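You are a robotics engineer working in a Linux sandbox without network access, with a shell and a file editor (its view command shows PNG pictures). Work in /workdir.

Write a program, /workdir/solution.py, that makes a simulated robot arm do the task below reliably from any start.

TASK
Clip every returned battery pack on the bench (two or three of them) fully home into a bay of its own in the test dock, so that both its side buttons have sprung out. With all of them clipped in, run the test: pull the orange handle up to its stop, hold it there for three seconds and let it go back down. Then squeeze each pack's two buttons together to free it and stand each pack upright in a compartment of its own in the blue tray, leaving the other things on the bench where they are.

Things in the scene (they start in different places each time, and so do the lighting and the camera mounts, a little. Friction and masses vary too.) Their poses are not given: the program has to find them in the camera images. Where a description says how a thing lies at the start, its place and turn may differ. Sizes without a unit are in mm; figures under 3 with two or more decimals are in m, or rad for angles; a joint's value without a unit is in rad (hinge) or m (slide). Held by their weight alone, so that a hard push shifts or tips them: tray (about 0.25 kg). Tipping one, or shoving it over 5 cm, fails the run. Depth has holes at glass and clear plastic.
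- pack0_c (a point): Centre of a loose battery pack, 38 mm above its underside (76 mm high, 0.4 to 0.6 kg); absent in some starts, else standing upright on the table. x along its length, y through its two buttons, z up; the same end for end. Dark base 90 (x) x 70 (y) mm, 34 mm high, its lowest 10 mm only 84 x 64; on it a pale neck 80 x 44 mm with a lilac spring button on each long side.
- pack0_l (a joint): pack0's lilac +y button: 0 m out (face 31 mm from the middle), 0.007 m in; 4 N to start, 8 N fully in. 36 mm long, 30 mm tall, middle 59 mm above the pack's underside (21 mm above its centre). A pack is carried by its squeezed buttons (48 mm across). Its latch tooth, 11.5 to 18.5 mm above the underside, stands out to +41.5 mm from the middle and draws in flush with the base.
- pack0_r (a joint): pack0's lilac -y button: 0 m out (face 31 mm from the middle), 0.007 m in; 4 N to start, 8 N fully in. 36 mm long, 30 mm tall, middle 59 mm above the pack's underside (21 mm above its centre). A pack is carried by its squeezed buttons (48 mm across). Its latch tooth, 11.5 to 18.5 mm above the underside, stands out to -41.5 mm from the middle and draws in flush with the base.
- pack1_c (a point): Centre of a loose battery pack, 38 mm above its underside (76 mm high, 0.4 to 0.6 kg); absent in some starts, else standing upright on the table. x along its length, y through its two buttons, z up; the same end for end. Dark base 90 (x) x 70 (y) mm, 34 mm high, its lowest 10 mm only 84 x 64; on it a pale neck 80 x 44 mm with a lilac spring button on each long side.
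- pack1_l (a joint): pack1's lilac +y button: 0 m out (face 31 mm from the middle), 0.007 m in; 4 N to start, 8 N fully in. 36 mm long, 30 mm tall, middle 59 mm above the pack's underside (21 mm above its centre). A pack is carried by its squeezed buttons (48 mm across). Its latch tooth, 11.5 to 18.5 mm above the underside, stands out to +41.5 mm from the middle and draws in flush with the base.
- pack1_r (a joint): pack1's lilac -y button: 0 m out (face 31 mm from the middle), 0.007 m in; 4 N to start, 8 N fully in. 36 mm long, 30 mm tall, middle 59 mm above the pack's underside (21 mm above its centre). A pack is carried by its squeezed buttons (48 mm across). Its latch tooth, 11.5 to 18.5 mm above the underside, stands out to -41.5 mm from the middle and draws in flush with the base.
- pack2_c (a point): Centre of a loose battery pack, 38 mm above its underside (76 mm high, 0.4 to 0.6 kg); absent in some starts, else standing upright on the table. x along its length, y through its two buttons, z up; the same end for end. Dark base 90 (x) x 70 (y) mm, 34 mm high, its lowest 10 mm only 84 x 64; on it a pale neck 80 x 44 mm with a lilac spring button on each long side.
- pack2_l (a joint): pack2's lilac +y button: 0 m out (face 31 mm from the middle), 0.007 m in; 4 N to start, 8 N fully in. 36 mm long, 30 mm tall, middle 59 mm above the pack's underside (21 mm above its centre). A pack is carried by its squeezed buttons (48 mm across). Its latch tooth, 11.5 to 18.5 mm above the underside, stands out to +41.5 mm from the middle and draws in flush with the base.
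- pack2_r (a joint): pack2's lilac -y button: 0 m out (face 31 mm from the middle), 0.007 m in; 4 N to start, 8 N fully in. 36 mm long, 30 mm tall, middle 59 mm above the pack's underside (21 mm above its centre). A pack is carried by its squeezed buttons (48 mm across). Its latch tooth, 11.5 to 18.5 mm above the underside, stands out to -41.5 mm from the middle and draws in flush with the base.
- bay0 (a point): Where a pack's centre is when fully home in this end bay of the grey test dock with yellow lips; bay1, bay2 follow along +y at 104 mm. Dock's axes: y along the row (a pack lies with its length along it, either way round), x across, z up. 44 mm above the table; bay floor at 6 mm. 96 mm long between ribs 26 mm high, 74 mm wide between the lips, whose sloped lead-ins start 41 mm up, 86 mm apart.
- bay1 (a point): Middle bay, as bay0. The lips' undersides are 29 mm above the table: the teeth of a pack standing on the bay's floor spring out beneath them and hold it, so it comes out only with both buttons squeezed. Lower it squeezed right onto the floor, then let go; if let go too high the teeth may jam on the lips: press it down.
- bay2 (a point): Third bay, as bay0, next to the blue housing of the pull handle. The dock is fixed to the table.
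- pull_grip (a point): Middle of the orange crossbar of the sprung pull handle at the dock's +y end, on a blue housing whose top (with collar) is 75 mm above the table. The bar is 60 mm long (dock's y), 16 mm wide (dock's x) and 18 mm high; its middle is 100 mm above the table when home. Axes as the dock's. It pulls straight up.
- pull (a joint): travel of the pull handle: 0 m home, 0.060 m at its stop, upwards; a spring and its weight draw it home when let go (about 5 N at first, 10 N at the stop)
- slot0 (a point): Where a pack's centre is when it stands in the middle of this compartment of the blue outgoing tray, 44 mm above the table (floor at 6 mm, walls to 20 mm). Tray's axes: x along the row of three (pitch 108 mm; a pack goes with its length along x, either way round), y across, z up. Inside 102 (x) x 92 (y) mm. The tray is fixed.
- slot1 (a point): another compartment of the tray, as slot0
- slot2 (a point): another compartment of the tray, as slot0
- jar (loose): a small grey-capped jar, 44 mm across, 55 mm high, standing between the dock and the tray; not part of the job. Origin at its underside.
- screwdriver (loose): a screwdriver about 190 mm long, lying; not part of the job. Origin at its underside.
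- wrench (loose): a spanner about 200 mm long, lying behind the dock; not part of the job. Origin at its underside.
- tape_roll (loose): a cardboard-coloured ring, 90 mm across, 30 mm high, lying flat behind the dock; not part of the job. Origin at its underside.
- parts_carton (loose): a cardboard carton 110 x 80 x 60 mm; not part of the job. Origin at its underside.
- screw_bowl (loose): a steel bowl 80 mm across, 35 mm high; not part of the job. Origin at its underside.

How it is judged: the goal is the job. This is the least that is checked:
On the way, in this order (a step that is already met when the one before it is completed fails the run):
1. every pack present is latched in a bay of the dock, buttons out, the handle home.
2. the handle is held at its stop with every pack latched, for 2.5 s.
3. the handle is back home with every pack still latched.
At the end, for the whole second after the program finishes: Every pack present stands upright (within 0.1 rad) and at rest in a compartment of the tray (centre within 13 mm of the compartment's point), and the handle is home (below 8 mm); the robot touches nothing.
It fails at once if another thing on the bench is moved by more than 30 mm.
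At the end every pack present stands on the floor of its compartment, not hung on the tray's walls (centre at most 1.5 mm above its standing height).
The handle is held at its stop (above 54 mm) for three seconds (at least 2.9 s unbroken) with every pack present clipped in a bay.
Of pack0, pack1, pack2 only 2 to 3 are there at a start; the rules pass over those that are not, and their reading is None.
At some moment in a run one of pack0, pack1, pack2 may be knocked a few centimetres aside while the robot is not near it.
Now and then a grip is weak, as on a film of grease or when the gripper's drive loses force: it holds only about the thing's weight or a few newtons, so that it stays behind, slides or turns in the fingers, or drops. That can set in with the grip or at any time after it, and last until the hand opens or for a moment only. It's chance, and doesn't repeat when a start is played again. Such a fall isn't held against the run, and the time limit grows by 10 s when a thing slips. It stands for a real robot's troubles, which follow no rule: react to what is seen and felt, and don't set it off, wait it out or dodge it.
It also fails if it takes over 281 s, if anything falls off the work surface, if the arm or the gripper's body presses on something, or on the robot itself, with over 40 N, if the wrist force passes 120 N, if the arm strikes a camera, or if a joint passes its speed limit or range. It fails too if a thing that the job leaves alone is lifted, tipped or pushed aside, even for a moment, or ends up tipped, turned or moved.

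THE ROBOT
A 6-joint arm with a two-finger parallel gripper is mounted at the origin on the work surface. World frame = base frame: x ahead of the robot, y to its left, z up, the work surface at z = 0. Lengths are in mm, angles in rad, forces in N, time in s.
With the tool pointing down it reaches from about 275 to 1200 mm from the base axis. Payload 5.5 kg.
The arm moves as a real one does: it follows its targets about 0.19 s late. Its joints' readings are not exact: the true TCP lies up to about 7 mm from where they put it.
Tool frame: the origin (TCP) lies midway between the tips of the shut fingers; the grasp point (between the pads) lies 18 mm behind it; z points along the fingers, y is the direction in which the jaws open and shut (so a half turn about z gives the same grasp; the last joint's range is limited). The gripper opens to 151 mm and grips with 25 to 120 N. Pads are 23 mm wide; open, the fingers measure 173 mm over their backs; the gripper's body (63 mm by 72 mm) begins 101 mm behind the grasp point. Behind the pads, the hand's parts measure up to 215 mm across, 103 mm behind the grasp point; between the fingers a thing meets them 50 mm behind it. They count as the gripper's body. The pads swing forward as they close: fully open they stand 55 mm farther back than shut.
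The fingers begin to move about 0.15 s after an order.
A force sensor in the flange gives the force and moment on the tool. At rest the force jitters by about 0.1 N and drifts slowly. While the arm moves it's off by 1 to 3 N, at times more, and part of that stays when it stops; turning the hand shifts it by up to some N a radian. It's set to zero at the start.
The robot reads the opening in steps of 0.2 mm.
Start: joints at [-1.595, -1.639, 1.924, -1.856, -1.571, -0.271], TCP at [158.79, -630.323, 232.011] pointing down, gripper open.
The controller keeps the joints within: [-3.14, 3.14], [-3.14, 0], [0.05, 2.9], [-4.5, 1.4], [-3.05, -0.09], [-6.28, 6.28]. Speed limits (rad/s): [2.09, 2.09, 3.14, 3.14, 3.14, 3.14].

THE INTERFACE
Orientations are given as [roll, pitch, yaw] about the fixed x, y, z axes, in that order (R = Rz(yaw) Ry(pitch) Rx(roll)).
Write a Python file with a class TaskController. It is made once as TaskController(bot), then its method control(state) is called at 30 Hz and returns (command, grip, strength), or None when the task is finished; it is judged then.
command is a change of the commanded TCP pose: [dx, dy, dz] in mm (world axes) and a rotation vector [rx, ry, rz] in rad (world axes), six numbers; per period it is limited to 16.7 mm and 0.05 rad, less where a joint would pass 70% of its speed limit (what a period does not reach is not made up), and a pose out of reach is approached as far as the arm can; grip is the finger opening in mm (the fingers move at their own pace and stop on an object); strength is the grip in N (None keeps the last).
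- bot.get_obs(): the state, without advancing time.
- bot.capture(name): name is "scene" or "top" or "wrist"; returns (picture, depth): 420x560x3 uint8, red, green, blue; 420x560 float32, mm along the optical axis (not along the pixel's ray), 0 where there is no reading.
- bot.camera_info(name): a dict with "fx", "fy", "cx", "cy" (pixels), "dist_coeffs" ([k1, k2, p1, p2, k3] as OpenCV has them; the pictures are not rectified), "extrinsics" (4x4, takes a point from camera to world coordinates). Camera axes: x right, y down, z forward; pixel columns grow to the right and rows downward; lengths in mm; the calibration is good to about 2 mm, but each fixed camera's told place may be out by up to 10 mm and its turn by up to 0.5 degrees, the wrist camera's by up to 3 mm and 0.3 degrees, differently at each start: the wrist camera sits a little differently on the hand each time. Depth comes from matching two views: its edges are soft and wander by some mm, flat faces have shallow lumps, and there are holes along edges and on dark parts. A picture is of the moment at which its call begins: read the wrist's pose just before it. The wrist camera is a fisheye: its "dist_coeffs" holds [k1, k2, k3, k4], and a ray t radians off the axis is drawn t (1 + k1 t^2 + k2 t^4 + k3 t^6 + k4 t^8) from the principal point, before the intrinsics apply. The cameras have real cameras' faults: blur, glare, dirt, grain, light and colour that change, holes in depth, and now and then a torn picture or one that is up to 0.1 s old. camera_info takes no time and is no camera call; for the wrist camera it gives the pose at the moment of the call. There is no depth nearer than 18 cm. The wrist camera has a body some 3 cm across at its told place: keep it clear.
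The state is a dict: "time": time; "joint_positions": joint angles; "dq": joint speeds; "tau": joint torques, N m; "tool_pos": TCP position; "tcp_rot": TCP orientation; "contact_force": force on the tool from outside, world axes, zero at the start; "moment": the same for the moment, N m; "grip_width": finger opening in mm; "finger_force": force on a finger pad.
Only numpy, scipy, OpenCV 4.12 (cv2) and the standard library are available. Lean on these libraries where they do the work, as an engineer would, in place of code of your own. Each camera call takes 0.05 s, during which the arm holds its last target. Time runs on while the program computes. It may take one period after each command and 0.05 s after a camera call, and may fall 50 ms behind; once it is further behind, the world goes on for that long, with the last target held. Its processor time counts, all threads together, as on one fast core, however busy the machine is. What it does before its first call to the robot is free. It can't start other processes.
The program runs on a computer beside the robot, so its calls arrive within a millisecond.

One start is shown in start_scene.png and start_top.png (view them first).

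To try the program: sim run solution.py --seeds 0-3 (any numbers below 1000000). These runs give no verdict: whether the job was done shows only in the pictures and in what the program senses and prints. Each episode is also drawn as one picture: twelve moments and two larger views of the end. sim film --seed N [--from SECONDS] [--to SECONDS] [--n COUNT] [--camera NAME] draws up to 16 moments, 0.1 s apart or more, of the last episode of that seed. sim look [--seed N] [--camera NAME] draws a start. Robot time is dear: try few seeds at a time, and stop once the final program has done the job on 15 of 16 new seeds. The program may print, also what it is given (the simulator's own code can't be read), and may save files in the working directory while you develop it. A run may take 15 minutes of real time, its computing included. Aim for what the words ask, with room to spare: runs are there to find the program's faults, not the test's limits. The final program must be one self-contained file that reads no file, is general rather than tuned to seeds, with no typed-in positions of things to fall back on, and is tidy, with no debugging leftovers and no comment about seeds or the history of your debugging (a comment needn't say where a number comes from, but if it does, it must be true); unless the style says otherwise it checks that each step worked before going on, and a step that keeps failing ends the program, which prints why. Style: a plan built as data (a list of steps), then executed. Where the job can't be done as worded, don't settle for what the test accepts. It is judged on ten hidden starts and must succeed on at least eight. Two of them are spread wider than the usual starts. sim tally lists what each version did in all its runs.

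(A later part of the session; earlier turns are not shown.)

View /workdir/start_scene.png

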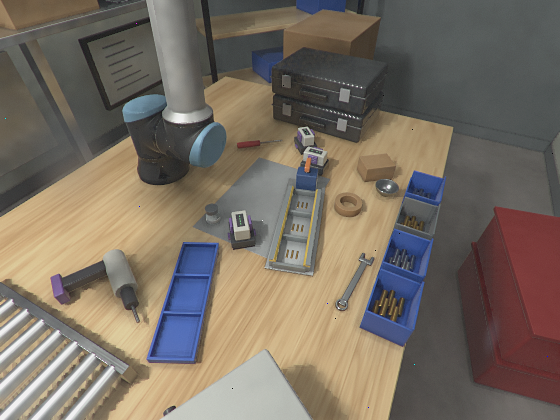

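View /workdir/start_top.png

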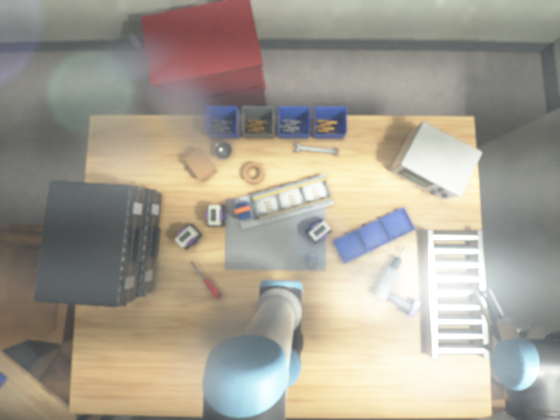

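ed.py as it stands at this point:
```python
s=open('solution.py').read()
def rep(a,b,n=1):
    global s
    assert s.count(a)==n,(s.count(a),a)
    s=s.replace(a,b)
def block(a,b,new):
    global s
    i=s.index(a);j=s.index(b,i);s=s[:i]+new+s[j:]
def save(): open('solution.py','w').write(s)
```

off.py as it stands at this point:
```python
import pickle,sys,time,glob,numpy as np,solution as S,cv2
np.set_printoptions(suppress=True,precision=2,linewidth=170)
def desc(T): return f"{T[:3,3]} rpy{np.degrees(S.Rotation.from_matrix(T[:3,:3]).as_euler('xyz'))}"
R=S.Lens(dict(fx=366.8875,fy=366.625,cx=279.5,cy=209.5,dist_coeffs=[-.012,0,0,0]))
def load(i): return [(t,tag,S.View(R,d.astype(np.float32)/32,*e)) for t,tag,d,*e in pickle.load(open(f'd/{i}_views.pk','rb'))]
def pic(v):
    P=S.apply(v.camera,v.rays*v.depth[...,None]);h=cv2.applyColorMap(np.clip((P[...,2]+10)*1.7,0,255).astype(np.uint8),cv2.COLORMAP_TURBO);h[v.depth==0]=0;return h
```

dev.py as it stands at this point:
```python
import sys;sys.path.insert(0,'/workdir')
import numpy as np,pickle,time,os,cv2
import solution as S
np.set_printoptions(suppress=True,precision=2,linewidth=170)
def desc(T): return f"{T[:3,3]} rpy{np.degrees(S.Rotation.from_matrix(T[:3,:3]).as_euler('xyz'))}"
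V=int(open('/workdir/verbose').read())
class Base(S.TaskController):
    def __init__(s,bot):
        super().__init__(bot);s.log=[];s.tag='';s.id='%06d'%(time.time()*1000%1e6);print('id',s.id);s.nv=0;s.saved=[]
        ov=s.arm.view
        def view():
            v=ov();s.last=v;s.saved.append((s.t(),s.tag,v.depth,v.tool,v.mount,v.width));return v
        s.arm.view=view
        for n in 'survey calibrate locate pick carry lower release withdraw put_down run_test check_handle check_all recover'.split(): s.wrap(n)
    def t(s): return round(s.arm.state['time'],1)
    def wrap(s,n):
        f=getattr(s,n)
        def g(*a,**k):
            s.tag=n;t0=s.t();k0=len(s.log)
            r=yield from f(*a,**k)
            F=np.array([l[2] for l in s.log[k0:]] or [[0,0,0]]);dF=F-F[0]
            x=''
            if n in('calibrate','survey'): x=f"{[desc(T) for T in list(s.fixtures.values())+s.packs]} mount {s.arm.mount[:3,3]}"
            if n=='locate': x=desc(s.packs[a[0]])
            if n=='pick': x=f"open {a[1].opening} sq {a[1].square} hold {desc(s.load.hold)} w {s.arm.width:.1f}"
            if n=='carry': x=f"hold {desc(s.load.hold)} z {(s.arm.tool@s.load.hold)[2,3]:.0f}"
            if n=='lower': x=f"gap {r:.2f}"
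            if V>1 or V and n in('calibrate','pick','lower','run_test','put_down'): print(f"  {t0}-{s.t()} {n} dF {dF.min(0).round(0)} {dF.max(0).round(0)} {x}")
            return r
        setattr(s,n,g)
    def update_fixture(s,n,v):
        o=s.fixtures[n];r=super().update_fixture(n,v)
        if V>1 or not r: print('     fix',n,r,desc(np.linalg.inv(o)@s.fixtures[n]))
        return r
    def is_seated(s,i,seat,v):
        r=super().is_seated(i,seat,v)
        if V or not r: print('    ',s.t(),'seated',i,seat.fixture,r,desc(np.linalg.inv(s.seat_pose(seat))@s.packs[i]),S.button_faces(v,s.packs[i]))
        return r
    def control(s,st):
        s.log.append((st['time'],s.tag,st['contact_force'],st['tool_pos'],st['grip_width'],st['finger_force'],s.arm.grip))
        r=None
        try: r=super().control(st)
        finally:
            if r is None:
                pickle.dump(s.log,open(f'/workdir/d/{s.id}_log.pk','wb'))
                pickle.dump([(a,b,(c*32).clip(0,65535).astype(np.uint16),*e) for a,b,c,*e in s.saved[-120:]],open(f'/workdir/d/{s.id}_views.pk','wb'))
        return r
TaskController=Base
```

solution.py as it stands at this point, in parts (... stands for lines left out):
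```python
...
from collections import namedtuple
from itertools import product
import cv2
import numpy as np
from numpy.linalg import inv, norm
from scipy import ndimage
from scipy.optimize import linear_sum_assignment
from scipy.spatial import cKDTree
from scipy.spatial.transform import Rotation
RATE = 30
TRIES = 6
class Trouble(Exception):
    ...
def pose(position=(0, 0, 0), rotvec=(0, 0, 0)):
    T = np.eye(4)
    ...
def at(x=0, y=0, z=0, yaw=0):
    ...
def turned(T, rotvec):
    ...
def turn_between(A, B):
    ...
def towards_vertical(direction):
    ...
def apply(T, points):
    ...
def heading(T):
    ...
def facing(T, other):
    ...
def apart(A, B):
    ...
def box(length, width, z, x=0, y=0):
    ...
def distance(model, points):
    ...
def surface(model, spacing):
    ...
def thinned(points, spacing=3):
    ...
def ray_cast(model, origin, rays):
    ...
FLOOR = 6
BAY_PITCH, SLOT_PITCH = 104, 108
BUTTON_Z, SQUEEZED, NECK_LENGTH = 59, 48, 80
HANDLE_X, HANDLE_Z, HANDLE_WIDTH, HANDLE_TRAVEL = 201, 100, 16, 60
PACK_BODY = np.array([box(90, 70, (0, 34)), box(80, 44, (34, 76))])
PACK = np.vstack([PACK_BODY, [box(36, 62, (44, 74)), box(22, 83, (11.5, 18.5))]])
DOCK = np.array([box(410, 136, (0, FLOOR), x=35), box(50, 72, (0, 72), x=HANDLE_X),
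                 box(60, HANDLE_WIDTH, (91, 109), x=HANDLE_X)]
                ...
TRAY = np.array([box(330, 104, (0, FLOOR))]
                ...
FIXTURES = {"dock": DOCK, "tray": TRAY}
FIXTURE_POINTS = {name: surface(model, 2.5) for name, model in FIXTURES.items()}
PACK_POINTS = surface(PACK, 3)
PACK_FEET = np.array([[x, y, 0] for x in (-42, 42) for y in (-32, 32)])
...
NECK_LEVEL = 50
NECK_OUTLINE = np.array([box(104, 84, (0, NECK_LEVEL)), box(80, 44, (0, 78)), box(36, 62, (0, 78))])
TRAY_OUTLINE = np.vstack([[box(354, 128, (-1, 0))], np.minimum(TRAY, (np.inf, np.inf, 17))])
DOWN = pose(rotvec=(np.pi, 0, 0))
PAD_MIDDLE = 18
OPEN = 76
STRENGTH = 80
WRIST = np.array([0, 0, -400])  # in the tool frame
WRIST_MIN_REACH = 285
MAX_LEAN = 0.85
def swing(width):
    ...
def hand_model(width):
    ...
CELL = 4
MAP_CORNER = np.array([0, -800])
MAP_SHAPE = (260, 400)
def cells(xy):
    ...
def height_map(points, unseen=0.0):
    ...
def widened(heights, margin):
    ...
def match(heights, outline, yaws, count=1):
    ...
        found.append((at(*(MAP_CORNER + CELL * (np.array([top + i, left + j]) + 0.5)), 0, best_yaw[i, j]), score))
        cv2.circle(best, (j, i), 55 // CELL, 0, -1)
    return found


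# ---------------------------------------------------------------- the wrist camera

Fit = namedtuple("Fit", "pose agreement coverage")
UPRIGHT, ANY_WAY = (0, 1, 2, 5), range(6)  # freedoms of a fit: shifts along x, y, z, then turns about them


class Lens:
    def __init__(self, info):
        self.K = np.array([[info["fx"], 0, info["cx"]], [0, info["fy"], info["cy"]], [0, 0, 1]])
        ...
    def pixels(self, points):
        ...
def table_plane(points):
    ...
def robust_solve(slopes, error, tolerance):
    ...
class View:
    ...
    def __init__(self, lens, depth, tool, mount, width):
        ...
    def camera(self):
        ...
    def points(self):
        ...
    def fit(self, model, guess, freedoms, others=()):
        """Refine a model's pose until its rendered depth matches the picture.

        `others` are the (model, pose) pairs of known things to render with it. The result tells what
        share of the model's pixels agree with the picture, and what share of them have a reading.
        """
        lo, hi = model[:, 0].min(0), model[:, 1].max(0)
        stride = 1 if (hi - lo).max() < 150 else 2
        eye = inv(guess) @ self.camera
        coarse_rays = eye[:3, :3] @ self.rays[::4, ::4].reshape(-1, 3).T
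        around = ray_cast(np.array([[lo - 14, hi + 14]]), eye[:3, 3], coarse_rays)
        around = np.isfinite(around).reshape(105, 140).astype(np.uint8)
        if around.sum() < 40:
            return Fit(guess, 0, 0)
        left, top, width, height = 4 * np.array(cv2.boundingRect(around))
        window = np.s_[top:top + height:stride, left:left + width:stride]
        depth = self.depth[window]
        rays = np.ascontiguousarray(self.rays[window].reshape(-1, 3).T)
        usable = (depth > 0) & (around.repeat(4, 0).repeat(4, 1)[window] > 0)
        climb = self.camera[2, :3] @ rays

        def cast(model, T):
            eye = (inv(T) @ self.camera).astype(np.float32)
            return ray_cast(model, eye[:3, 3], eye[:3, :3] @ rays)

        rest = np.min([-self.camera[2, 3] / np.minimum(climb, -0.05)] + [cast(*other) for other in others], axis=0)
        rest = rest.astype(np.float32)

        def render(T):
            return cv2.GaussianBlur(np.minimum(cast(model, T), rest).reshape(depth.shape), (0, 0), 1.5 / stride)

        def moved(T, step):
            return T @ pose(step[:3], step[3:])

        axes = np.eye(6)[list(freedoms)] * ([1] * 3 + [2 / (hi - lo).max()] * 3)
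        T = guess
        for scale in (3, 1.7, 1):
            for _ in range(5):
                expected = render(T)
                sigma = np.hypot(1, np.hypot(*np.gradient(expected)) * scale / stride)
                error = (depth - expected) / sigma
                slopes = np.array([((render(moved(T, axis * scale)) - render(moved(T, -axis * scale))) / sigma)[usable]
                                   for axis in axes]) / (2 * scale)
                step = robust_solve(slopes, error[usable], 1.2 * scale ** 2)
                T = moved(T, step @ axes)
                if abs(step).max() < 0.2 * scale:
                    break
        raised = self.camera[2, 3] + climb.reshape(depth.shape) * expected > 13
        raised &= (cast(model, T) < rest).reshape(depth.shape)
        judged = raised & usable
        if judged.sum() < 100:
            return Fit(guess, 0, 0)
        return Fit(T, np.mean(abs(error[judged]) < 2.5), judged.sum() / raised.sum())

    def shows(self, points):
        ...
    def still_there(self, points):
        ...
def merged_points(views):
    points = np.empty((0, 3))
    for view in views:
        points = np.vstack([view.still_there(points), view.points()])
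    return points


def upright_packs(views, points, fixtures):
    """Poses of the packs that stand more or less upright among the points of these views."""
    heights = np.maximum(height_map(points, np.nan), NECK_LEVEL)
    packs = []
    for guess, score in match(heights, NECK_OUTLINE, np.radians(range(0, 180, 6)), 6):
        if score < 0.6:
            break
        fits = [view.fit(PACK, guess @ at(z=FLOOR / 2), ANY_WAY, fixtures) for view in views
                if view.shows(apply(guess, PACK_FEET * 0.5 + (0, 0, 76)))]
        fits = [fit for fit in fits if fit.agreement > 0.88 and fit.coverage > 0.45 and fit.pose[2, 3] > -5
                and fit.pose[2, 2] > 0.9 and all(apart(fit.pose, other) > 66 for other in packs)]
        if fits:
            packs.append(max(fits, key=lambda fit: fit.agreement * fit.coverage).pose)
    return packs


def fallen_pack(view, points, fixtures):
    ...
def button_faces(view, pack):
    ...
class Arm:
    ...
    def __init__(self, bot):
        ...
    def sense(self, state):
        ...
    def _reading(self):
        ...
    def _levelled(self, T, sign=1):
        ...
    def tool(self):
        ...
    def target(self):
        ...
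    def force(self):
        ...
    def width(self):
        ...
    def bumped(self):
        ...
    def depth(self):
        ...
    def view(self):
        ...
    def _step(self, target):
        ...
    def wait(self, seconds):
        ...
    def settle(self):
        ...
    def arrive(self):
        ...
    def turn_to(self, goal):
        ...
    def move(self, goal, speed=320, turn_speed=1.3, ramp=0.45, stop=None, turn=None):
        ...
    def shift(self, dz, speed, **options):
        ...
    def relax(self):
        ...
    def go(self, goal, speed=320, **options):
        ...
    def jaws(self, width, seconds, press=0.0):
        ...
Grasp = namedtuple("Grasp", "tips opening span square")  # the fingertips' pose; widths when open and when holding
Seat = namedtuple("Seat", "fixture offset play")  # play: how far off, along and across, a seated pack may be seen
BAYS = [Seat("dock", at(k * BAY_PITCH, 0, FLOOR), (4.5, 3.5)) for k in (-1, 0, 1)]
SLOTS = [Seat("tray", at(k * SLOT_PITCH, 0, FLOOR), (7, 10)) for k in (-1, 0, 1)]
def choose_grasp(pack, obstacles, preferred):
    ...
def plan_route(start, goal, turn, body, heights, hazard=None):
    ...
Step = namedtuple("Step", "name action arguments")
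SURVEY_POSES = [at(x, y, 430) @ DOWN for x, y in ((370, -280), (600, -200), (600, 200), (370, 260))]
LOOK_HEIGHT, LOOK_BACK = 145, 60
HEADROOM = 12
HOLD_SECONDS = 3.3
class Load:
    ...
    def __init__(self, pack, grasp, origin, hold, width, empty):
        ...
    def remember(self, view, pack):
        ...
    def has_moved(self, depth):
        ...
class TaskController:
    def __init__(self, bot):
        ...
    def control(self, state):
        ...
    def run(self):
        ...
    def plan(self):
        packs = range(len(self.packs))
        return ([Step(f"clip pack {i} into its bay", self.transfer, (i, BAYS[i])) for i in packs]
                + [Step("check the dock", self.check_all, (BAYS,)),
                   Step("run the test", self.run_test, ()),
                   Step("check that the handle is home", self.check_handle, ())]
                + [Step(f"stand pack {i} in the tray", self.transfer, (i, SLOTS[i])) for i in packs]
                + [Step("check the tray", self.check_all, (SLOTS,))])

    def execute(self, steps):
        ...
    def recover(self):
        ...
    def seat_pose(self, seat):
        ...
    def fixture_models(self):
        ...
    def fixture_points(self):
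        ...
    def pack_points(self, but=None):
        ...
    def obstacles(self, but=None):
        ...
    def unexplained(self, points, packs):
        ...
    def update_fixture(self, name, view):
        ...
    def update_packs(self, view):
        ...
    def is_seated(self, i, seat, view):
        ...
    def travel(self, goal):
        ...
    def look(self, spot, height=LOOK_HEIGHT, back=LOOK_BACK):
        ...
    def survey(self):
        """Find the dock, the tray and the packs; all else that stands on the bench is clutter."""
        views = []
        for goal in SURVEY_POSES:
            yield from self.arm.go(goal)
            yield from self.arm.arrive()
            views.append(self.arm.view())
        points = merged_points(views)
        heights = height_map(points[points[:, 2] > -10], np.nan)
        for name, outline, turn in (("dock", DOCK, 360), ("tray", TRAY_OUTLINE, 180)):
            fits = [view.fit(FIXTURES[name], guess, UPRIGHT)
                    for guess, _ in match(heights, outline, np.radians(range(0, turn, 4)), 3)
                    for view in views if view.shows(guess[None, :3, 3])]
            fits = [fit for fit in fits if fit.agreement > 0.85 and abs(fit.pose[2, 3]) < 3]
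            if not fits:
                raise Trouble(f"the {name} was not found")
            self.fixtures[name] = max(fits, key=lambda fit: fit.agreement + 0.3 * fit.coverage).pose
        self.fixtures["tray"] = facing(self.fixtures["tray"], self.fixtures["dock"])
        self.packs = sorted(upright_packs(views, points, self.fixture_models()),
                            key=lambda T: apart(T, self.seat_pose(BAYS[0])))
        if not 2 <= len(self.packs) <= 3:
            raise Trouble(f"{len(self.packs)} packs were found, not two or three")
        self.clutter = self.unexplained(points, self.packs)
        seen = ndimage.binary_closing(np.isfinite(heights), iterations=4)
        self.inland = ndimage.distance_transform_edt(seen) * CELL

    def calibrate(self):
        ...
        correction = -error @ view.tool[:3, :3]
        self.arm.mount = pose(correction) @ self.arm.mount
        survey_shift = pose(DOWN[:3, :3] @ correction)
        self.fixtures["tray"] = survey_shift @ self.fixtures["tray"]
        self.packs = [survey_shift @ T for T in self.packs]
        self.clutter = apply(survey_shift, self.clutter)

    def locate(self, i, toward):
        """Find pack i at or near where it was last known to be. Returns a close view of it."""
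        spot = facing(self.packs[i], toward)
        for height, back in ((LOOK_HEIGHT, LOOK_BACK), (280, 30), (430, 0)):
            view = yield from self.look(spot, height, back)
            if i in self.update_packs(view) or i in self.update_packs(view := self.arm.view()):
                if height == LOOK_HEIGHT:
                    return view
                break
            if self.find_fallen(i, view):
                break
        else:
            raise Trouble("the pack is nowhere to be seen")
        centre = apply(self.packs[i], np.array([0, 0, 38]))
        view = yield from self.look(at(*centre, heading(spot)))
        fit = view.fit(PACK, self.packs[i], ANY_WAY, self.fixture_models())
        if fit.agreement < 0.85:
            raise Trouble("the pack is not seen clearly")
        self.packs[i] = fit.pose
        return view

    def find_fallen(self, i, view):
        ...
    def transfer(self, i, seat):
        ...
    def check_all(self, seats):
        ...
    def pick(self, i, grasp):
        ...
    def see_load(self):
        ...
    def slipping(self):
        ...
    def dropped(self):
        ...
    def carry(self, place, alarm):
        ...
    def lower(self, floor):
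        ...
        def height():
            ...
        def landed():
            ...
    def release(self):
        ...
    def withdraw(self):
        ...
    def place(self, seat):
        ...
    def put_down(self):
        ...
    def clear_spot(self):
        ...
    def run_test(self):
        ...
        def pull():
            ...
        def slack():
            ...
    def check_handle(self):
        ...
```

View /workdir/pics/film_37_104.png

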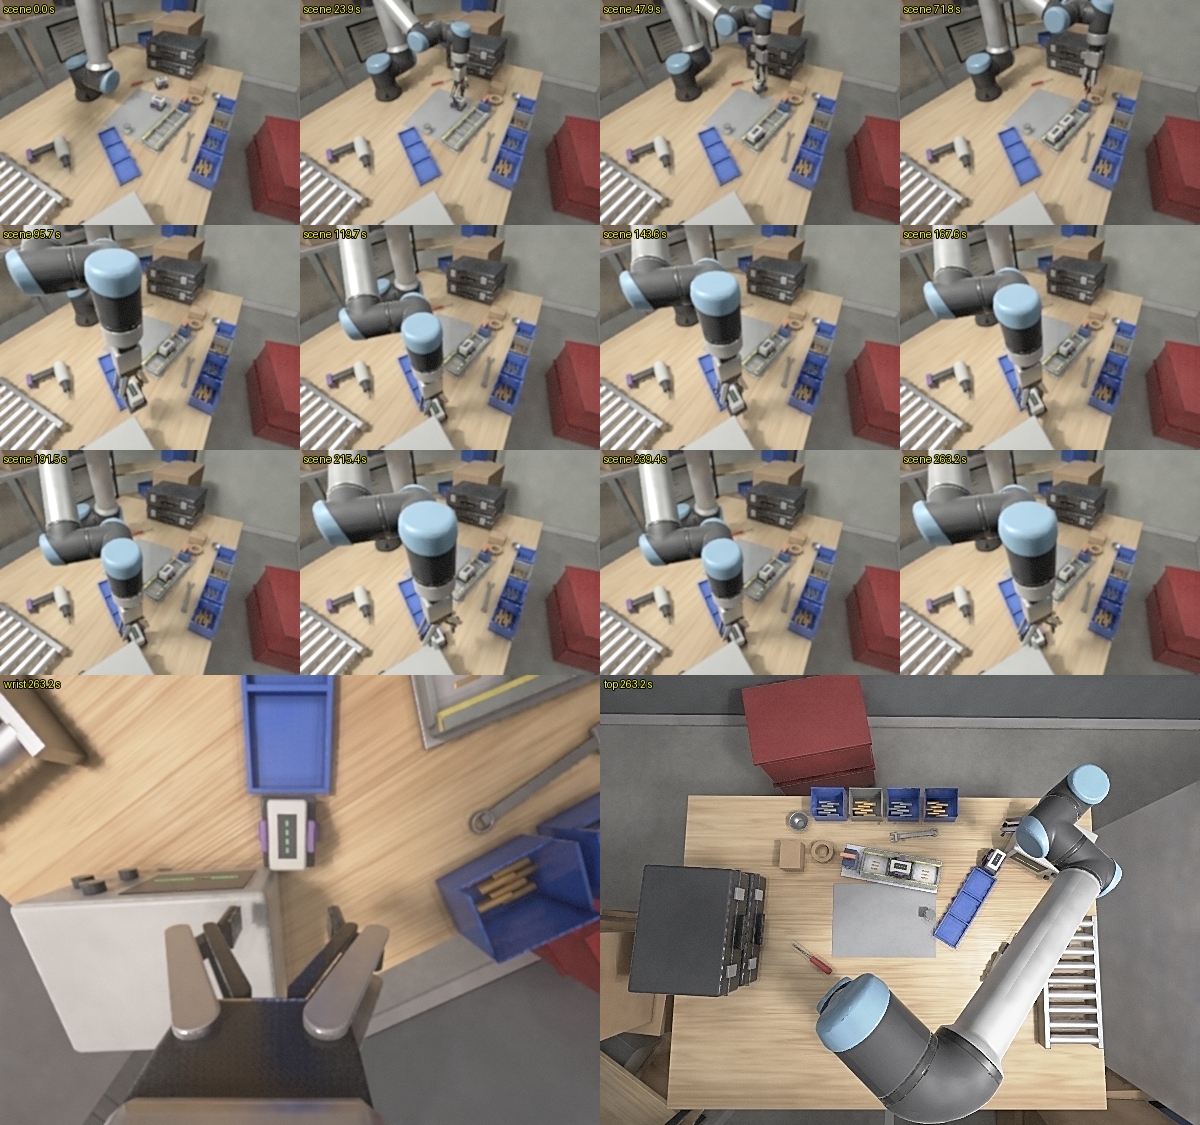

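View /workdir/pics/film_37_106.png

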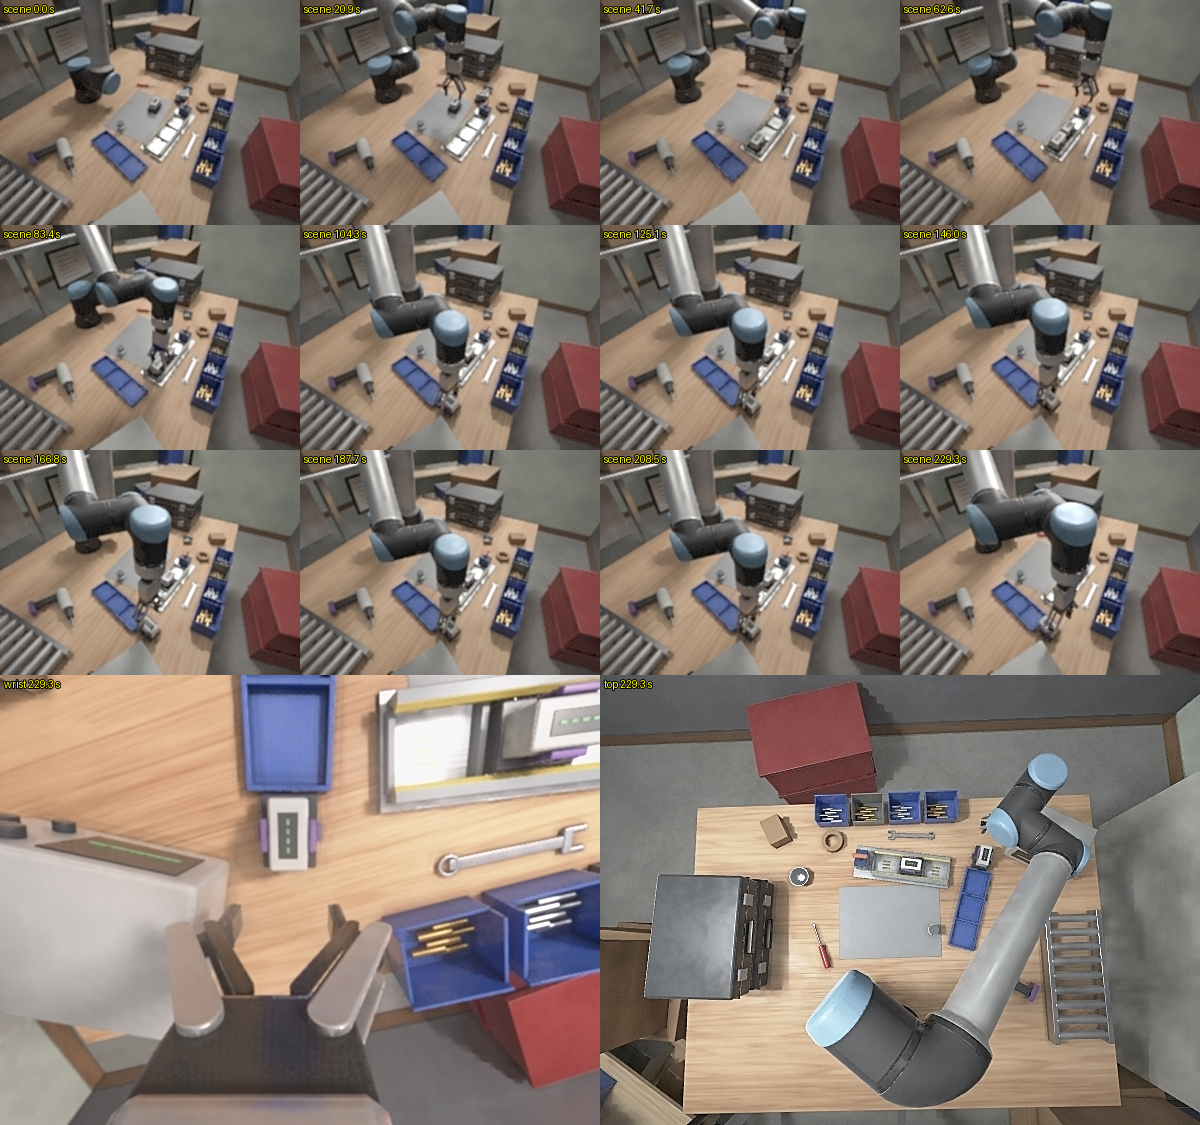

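```bash
cd /workdir; python3 - <<'E'
from ed import *
rep('Fit = namedtuple("Fit", "pose agreement coverage")','Fit = namedtuple("Fit", "pose agreement coverage pixels", defaults=(0, 0, 0))')
rep("Fit(guess, 0, 0)","Fit(guess)",2)
rep("judged.sum() / raised.sum())","judged.sum() / raised.sum(), judged.sum())")
rep("share of the model's pixels agree with the picture, and what share of them have a reading.","share of the model's pixels agree with the picture, and what share and number have a reading.")
rep('''def upright_packs(''','''def find_fixture(name, views, points):
    """The pose of the dock or the tray.

    Each is a row of like compartments, so that a part of it also fits one compartment further on.
    A candidate is therefore judged by all the views together.
    """
    outline, turn = {"dock": (DOCK, 360), "tray": (TRAY_OUTLINE, 180)}[name]
    best, highest = None, 0.8
    for guess, _ in match(height_map(points, np.nan), outline, np.radians(range(0, turn, 4)), 3):
        fits = [view.fit(FIXTURES[name], guess, UPRIGHT) for view in views]
        found = max(fits, key=lambda fit: fit.agreement * fit.pixels).pose
        fits = [view.fit(FIXTURES[name], found, UPRIGHT) for view in views]
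        agreement = sum(fit.agreement * fit.pixels for fit in fits) / (sum(fit.pixels for fit in fits) + 1)
        if agreement > highest and abs(found[2, 3]) < 3:
            best, highest = found, agreement
    if best is None:
        raise Trouble(f"the {name} was not found")
    return best


def upright_packs(''')
block("        heights = height_map(points[points[:, 2] > -10], np.nan)","        self.packs = sorted(",'''        points = points[points[:, 2] > -10]
        dock = find_fixture("dock", views, points)
        self.fixtures = {"dock": dock, "tray": facing(find_fixture("tray", views, points), dock)}
''')
rep("np.isfinite(heights), iterations=4)","np.isfinite(height_map(points, np.nan)), iterations=4)")
rep('''    def locate(self''','''    def measure_tray(self):
        """Find the tray anew, in a close view that takes in its whole length."""
        view = yield from self.look(self.fixtures["tray"] @ at(yaw=-np.pi / 2), 220, 50)
        self.fixtures["tray"] = facing(find_fixture("tray", [view], view.points()), self.fixtures["tray"])

    def locate(self''')
rep('''self.check_handle, ())]''','''self.check_handle, ()),
                   Step("measure the tray", self.measure_tray, ())]''')
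save()
E
cat > o7.py <<'E'
from off import *
import re
src=open('solution.py').read().replace("        if agreement > highest and","        print('  %.2f'%agreement,found[:3,3].round(),end='')\n        if agreement > highest and")
G={};exec(src,G)
for f in sorted(glob.glob('d/*_views.pk')):
    if len(sys.argv)>1 and f[2:8] not in sys.argv: continue
    Vs=load(f[2:8]);views=[v for t,tag,v in Vs if tag=='survey'][:4];P=S.merged_points(views);P=P[P[:,2]>-10]
    for n in('dock','tray'): t=time.time();G['find_fixture'](n,views,P);print(' | %.1fs'%(time.time()-t),end='')
    print()
E
sed -i "s/'survey calibrate locate/'survey calibrate measure_tray locate/; s/if n in('calibrate','survey')/if n in('calibrate','survey','measure_tray')/; s/n in('calibrate','pick','lower','run_test','put_down')/n in('calibrate','measure_tray','put_down')/" dev.py; echo 1 > verbose; sim run dev.py --seeds 104,106 | cut -c1-190; python3 o7.py
```

```text
seed 104: ran (121.9 s, 10.17 s of it while the program computed)
  peaks (forces smoothed over 0.04 s; joint_speed as a share of its limit): {'wrist_N': 28.46, 'joint_speed': 0.54}
  printed:
    id 185034
      7.8-19.7 calibrate dF [-3. -4. -2.] [4. 2. 2.] ['[637.97 -41.33  -0.35] rpy[ 0.    0.   79.64]', '[ 486.15 -305.8    -0.21] rpy[  0.     0.   148.66]', '[508.65 112.41  -0.43] rpy[ -0.
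         38.1 seated 0 dock True [-1.33 -0.29  0.28] rpy[-0.45  0.46  0.55] [31.   29.74]
         57.6 seated 1 dock True [-0.08 -0.06  0.21] rpy[-0.54 -0.12 -0.05] [31.25 29.86]
         60.9 seated 0 dock True [ 0.25 -1.75  0.3 ] rpy[ 0.81 -0.01  0.17] [30.08 31.01]
         60.9 seated 1 dock True [-1.05 -0.41  0.18] rpy[ 0.02  0.14 -0.21] [30.25 31.51]
      78.8-82.0 measure_tray dF [-1. -1. -2.] [2. 3. 1.] ['[638.29 -40.66  -0.34] rpy[ 0.   0.  79.9]', '[ 487.46 -306.28   -0.21] rpy[  0.     0.   148.61]', '[ 621.13 -143.34    5.82] rpy[
         99.2 seated 0 tray True [0.34 0.74 0.12] rpy[-0.13  0.19 -0.4 ] [31.16 29.98]
         117.2 seated 1 tray True [0.04 1.01 0.29] rpy[ 0.05  0.27 -0.02] [31.27 30.1 ]
         120.2 seated 0 tray True [0.97 0.6  0.29] rpy[ 0.44  0.07 -0.37] [30.45 30.31]
         120.2 seated 1 tray True [0.59 0.74 0.22] rpy[0.55 0.13 0.11] [30.38 30.55]
    The job is done.
seed 106: ran (121.59 s, 10.11 s of it while the program computed)
  peaks (forces smoothed over 0.04 s; joint_speed as a share of its limit): {'wrist_N': 28.71, 'joint_speed': 0.49}
  printed:
    id 185021
      7.8-20.0 calibrate dF [-2. -5. -2.] [6. 4. 4.] ['[654.32 -72.41  -0.28] rpy[ 0.    0.   80.71]', '[ 475.38 -309.54   -0.28] rpy[  0.   0. 164.]', '[493.84  93.01  -0.16] rpy[ 0.16 -2.4
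         37.5 seated 0 dock True [-1.08 -1.07  0.55] rpy[-1.02  0.18  0.56] [31.15 30.25]
         56.5 seated 1 dock True [ 0.25 -0.34  0.41] rpy[-0.34 -0.26  0.6 ] [30.74 30.65]
         59.7 seated 0 dock True [ 1.11 -2.86  0.54] rpy[-0.15  0.13  0.21] [30.05 31.85]
         59.7 seated 1 dock True [-2.02  0.04  0.54] rpy[ 0.6  -0.04 -0.08] [29.99 32.18]
      77.7-80.7 measure_tray dF [-2. -2. -2.] [1. 2. 1.] ['[654.26 -71.71  -0.29] rpy[ 0.    0.   80.93]', '[ 476.62 -309.91   -0.16] rpy[  0.     0.   163.94]', '[ 640.96 -172.93    6.21] r
         98.0 seated 0 tray True [0.43 0.98 0.43] rpy[ 0.14  0.02 -0.2 ] [31.03 30.42]
         116.8 seated 1 tray True [0.47 0.46 0.39] rpy[-0.16  0.03  0.45] [31.28 30.41]
         120.0 seated 0 tray True [0.   0.53 0.52] rpy[-0.12  0.08  0.26] [30.63 30.61]
         120.0 seated 1 tray True [0.48 0.61 0.5 ] rpy[ 0.75 -0.02  0.09] [30.22 30.34]
    The job is done.
seed 104 drawn, picture: /workdir/pics/film_39_104.png
seed 106 drawn, picture: /workdir/pics/film_39_106.png
2 run
  0.97 [612.  87.  -1.]  0.30 [560.  86.  -1.]  0.97 [642.  95.  -1.] | 2.9s  0.95 [ 486. -373.   -0.]  0.69 [ 425. -285.   -1.]  0.63 [ 507. -401.   -0.] | 1.1s
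  0.98 [600. 105.  -0.]  0.98 [602. 105.  -0.]  0.30 [542. 103.  -1.] | 2.8s  0.94 [ 423. -360.   -0.]  0.63 [ 353. -278.   -1.]  0.70 [ 493. -441.   -1.] | 1.2s
  0.98 [653. -70.  -0.]  0.98 [672. -73.  -0.]  0.30 [605. -55.  -1.] | 2.9s  0.94 [ 475. -308.   -0.]  0.68 [ 372. -279.   -1.]  0.74 [ 579. -338.   -0.] | 1.1s
  0.97 [635. -39.  -1.]  0.31 [588. -23.  -1.]  0.35 [684. 362.  -1.] | 2.9s  0.93 [ 485. -303.   -0.]  0.70 [ 393. -248.   -1.]  0.80 [ 577. -359.   -0.] | 1.1s
  0.97 [612.  87.  -1.]  0.30 [560.  86.  -1.]  0.97 [642.  95.  -1.] | 2.8s  0.95 [ 486. -373.   -0.]  0.69 [ 425. -285.   -1.]  0.63 [ 507. -401.   -0.] | 1.2s
  0.98 [649. -22.  -0.]  0.63 [603.  71.  -0.]  0.35 [600. -36.  -1.] | 3.0s  0.96 [ 453. -311.   -0.]  0.75 [ 510. -403.   -1.]  0.66 [ 397. -220.   -1.] | 1.0s
  0.98 [649. -22.  -0.]  0.63 [603.  71.  -0.]  0.35 [600. -36.  -1.] | 3.0s  0.96 [ 453. -311.   -0.]  0.75 [ 510. -403.   -1.]  0.66 [ 397. -220.   -1.] | 1.1s
  0.97 [ 670. -116.   -0.]  0.97 [ 677. -115.   -0.]  0.17 [711. 285.  -6.] | 2.7s  0.94 [ 515. -327.   -1.]  0.68 [ 430. -262.   -1.]  0.80 [ 602. -392.   -1.] | 1.1s
  0.98 [645.  67.  -0.]  0.29 [596.  70.  -1.]  0.95 [681.  75.  -1.] | 3.0s  0.95 [ 497. -276.   -0.]  0.71 [ 399. -232.   -1.]  0.75 [ 595. -320.   -1.] | 1.0s
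  0.97 [636.  22.  -1.]  0.97 [661.  27.  -1.]  0.31 [585.  24.  -1.] | 2.8s  0.94 [ 478. -387.   -0.]  0.72 [ 419. -297.   -1.]  0.61 [ 498. -418.   -0.] | 1.2s
  0.98 [544. -72.  -0.]  0.35 [500. -54.  -2.]  0.98 [552. -74.  -1.] | 2.9s  0.94 [ 409. -339.   -0.]  0.68 [ 333. -263.   -0.]  0.71 [ 483. -416.   -1.] | 1.1s
  0.97 [665. -61.  -1.]  0.29 [610. -58.  -2.]  0.97 [691. -55.  -1.] | 2.8s  0.95 [ 510. -336.   -0.]  0.70 [ 446. -250.   -1.]  0.63 [ 534. -368.   -0.] | 1.1s
  0.98 [600. 105.  -0.]  0.98 [602. 105.  -0.]  0.30 [542. 103.  -1.] | 2.8s  0.94 [ 423. -360.   -0.]  0.63 [ 353. -278.   -1.]  0.70 [ 493. -441.   -1.] | 1.1s
  0.97 [647. -25.  -1.]  0.30 [594. -31.  -3.]  0.97 [667. -20.  -1.] | 2.8s  0.94 [ 451. -345.   -0.]  0.62 [ 378. -267.   -1.]  0.75 [ 524. -424.   -1.] | 1.1s
  0.97 [674. -30.  -1.]  0.97 [698. -25.  -1.]  0.31 [621. -25.  -2.] | 2.8s  0.94 [ 434. -354.   -0.]  0.62 [ 368. -270.   -1.]  0.72 [ 499. -440.   -1.] | 1.1s
  0.98 [577. -56.  -0.]  0.98 [580. -53.  -1.]  0.44 [425. 318.  -3.] | 2.8s  0.94 [ 404. -362.   -0.]  0.71 [ 491. -426.   -1.]  0.68 [ 317. -299.   -1.] | 1.1s
  0.97 [ 625. -125.   -0.]  0.35 [776. 250.  -5.]  0.32 [ 576. -101.   -2.] | 2.9s  0.95 [ 418. -348.   -0.]  0.68 [ 328. -289.   -1.]  0.74 [ 507. -408.   -0.] | 1.1s
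  0.97 [611.  22.  -0.]  0.37 [562.  45.  -1.]  0.33 [663.  12.  -2.] | 3.0s  0.95 [ 477. -276.   -0.]  0.75 [ 583. -297.   -0.]  0.69 [ 372. -256.   -1.] | 1.0s
  0.97 [ 570. -137.   -0.]  0.97 [ 579. -136.   -1.]  0.33 [ 517. -127.   -3.] | 2.9s  0.93 [ 438. -364.   -0.]  0.64 [ 371. -280.   -1.]  0.69 [ 505. -447.   -1.] | 1.1s
```

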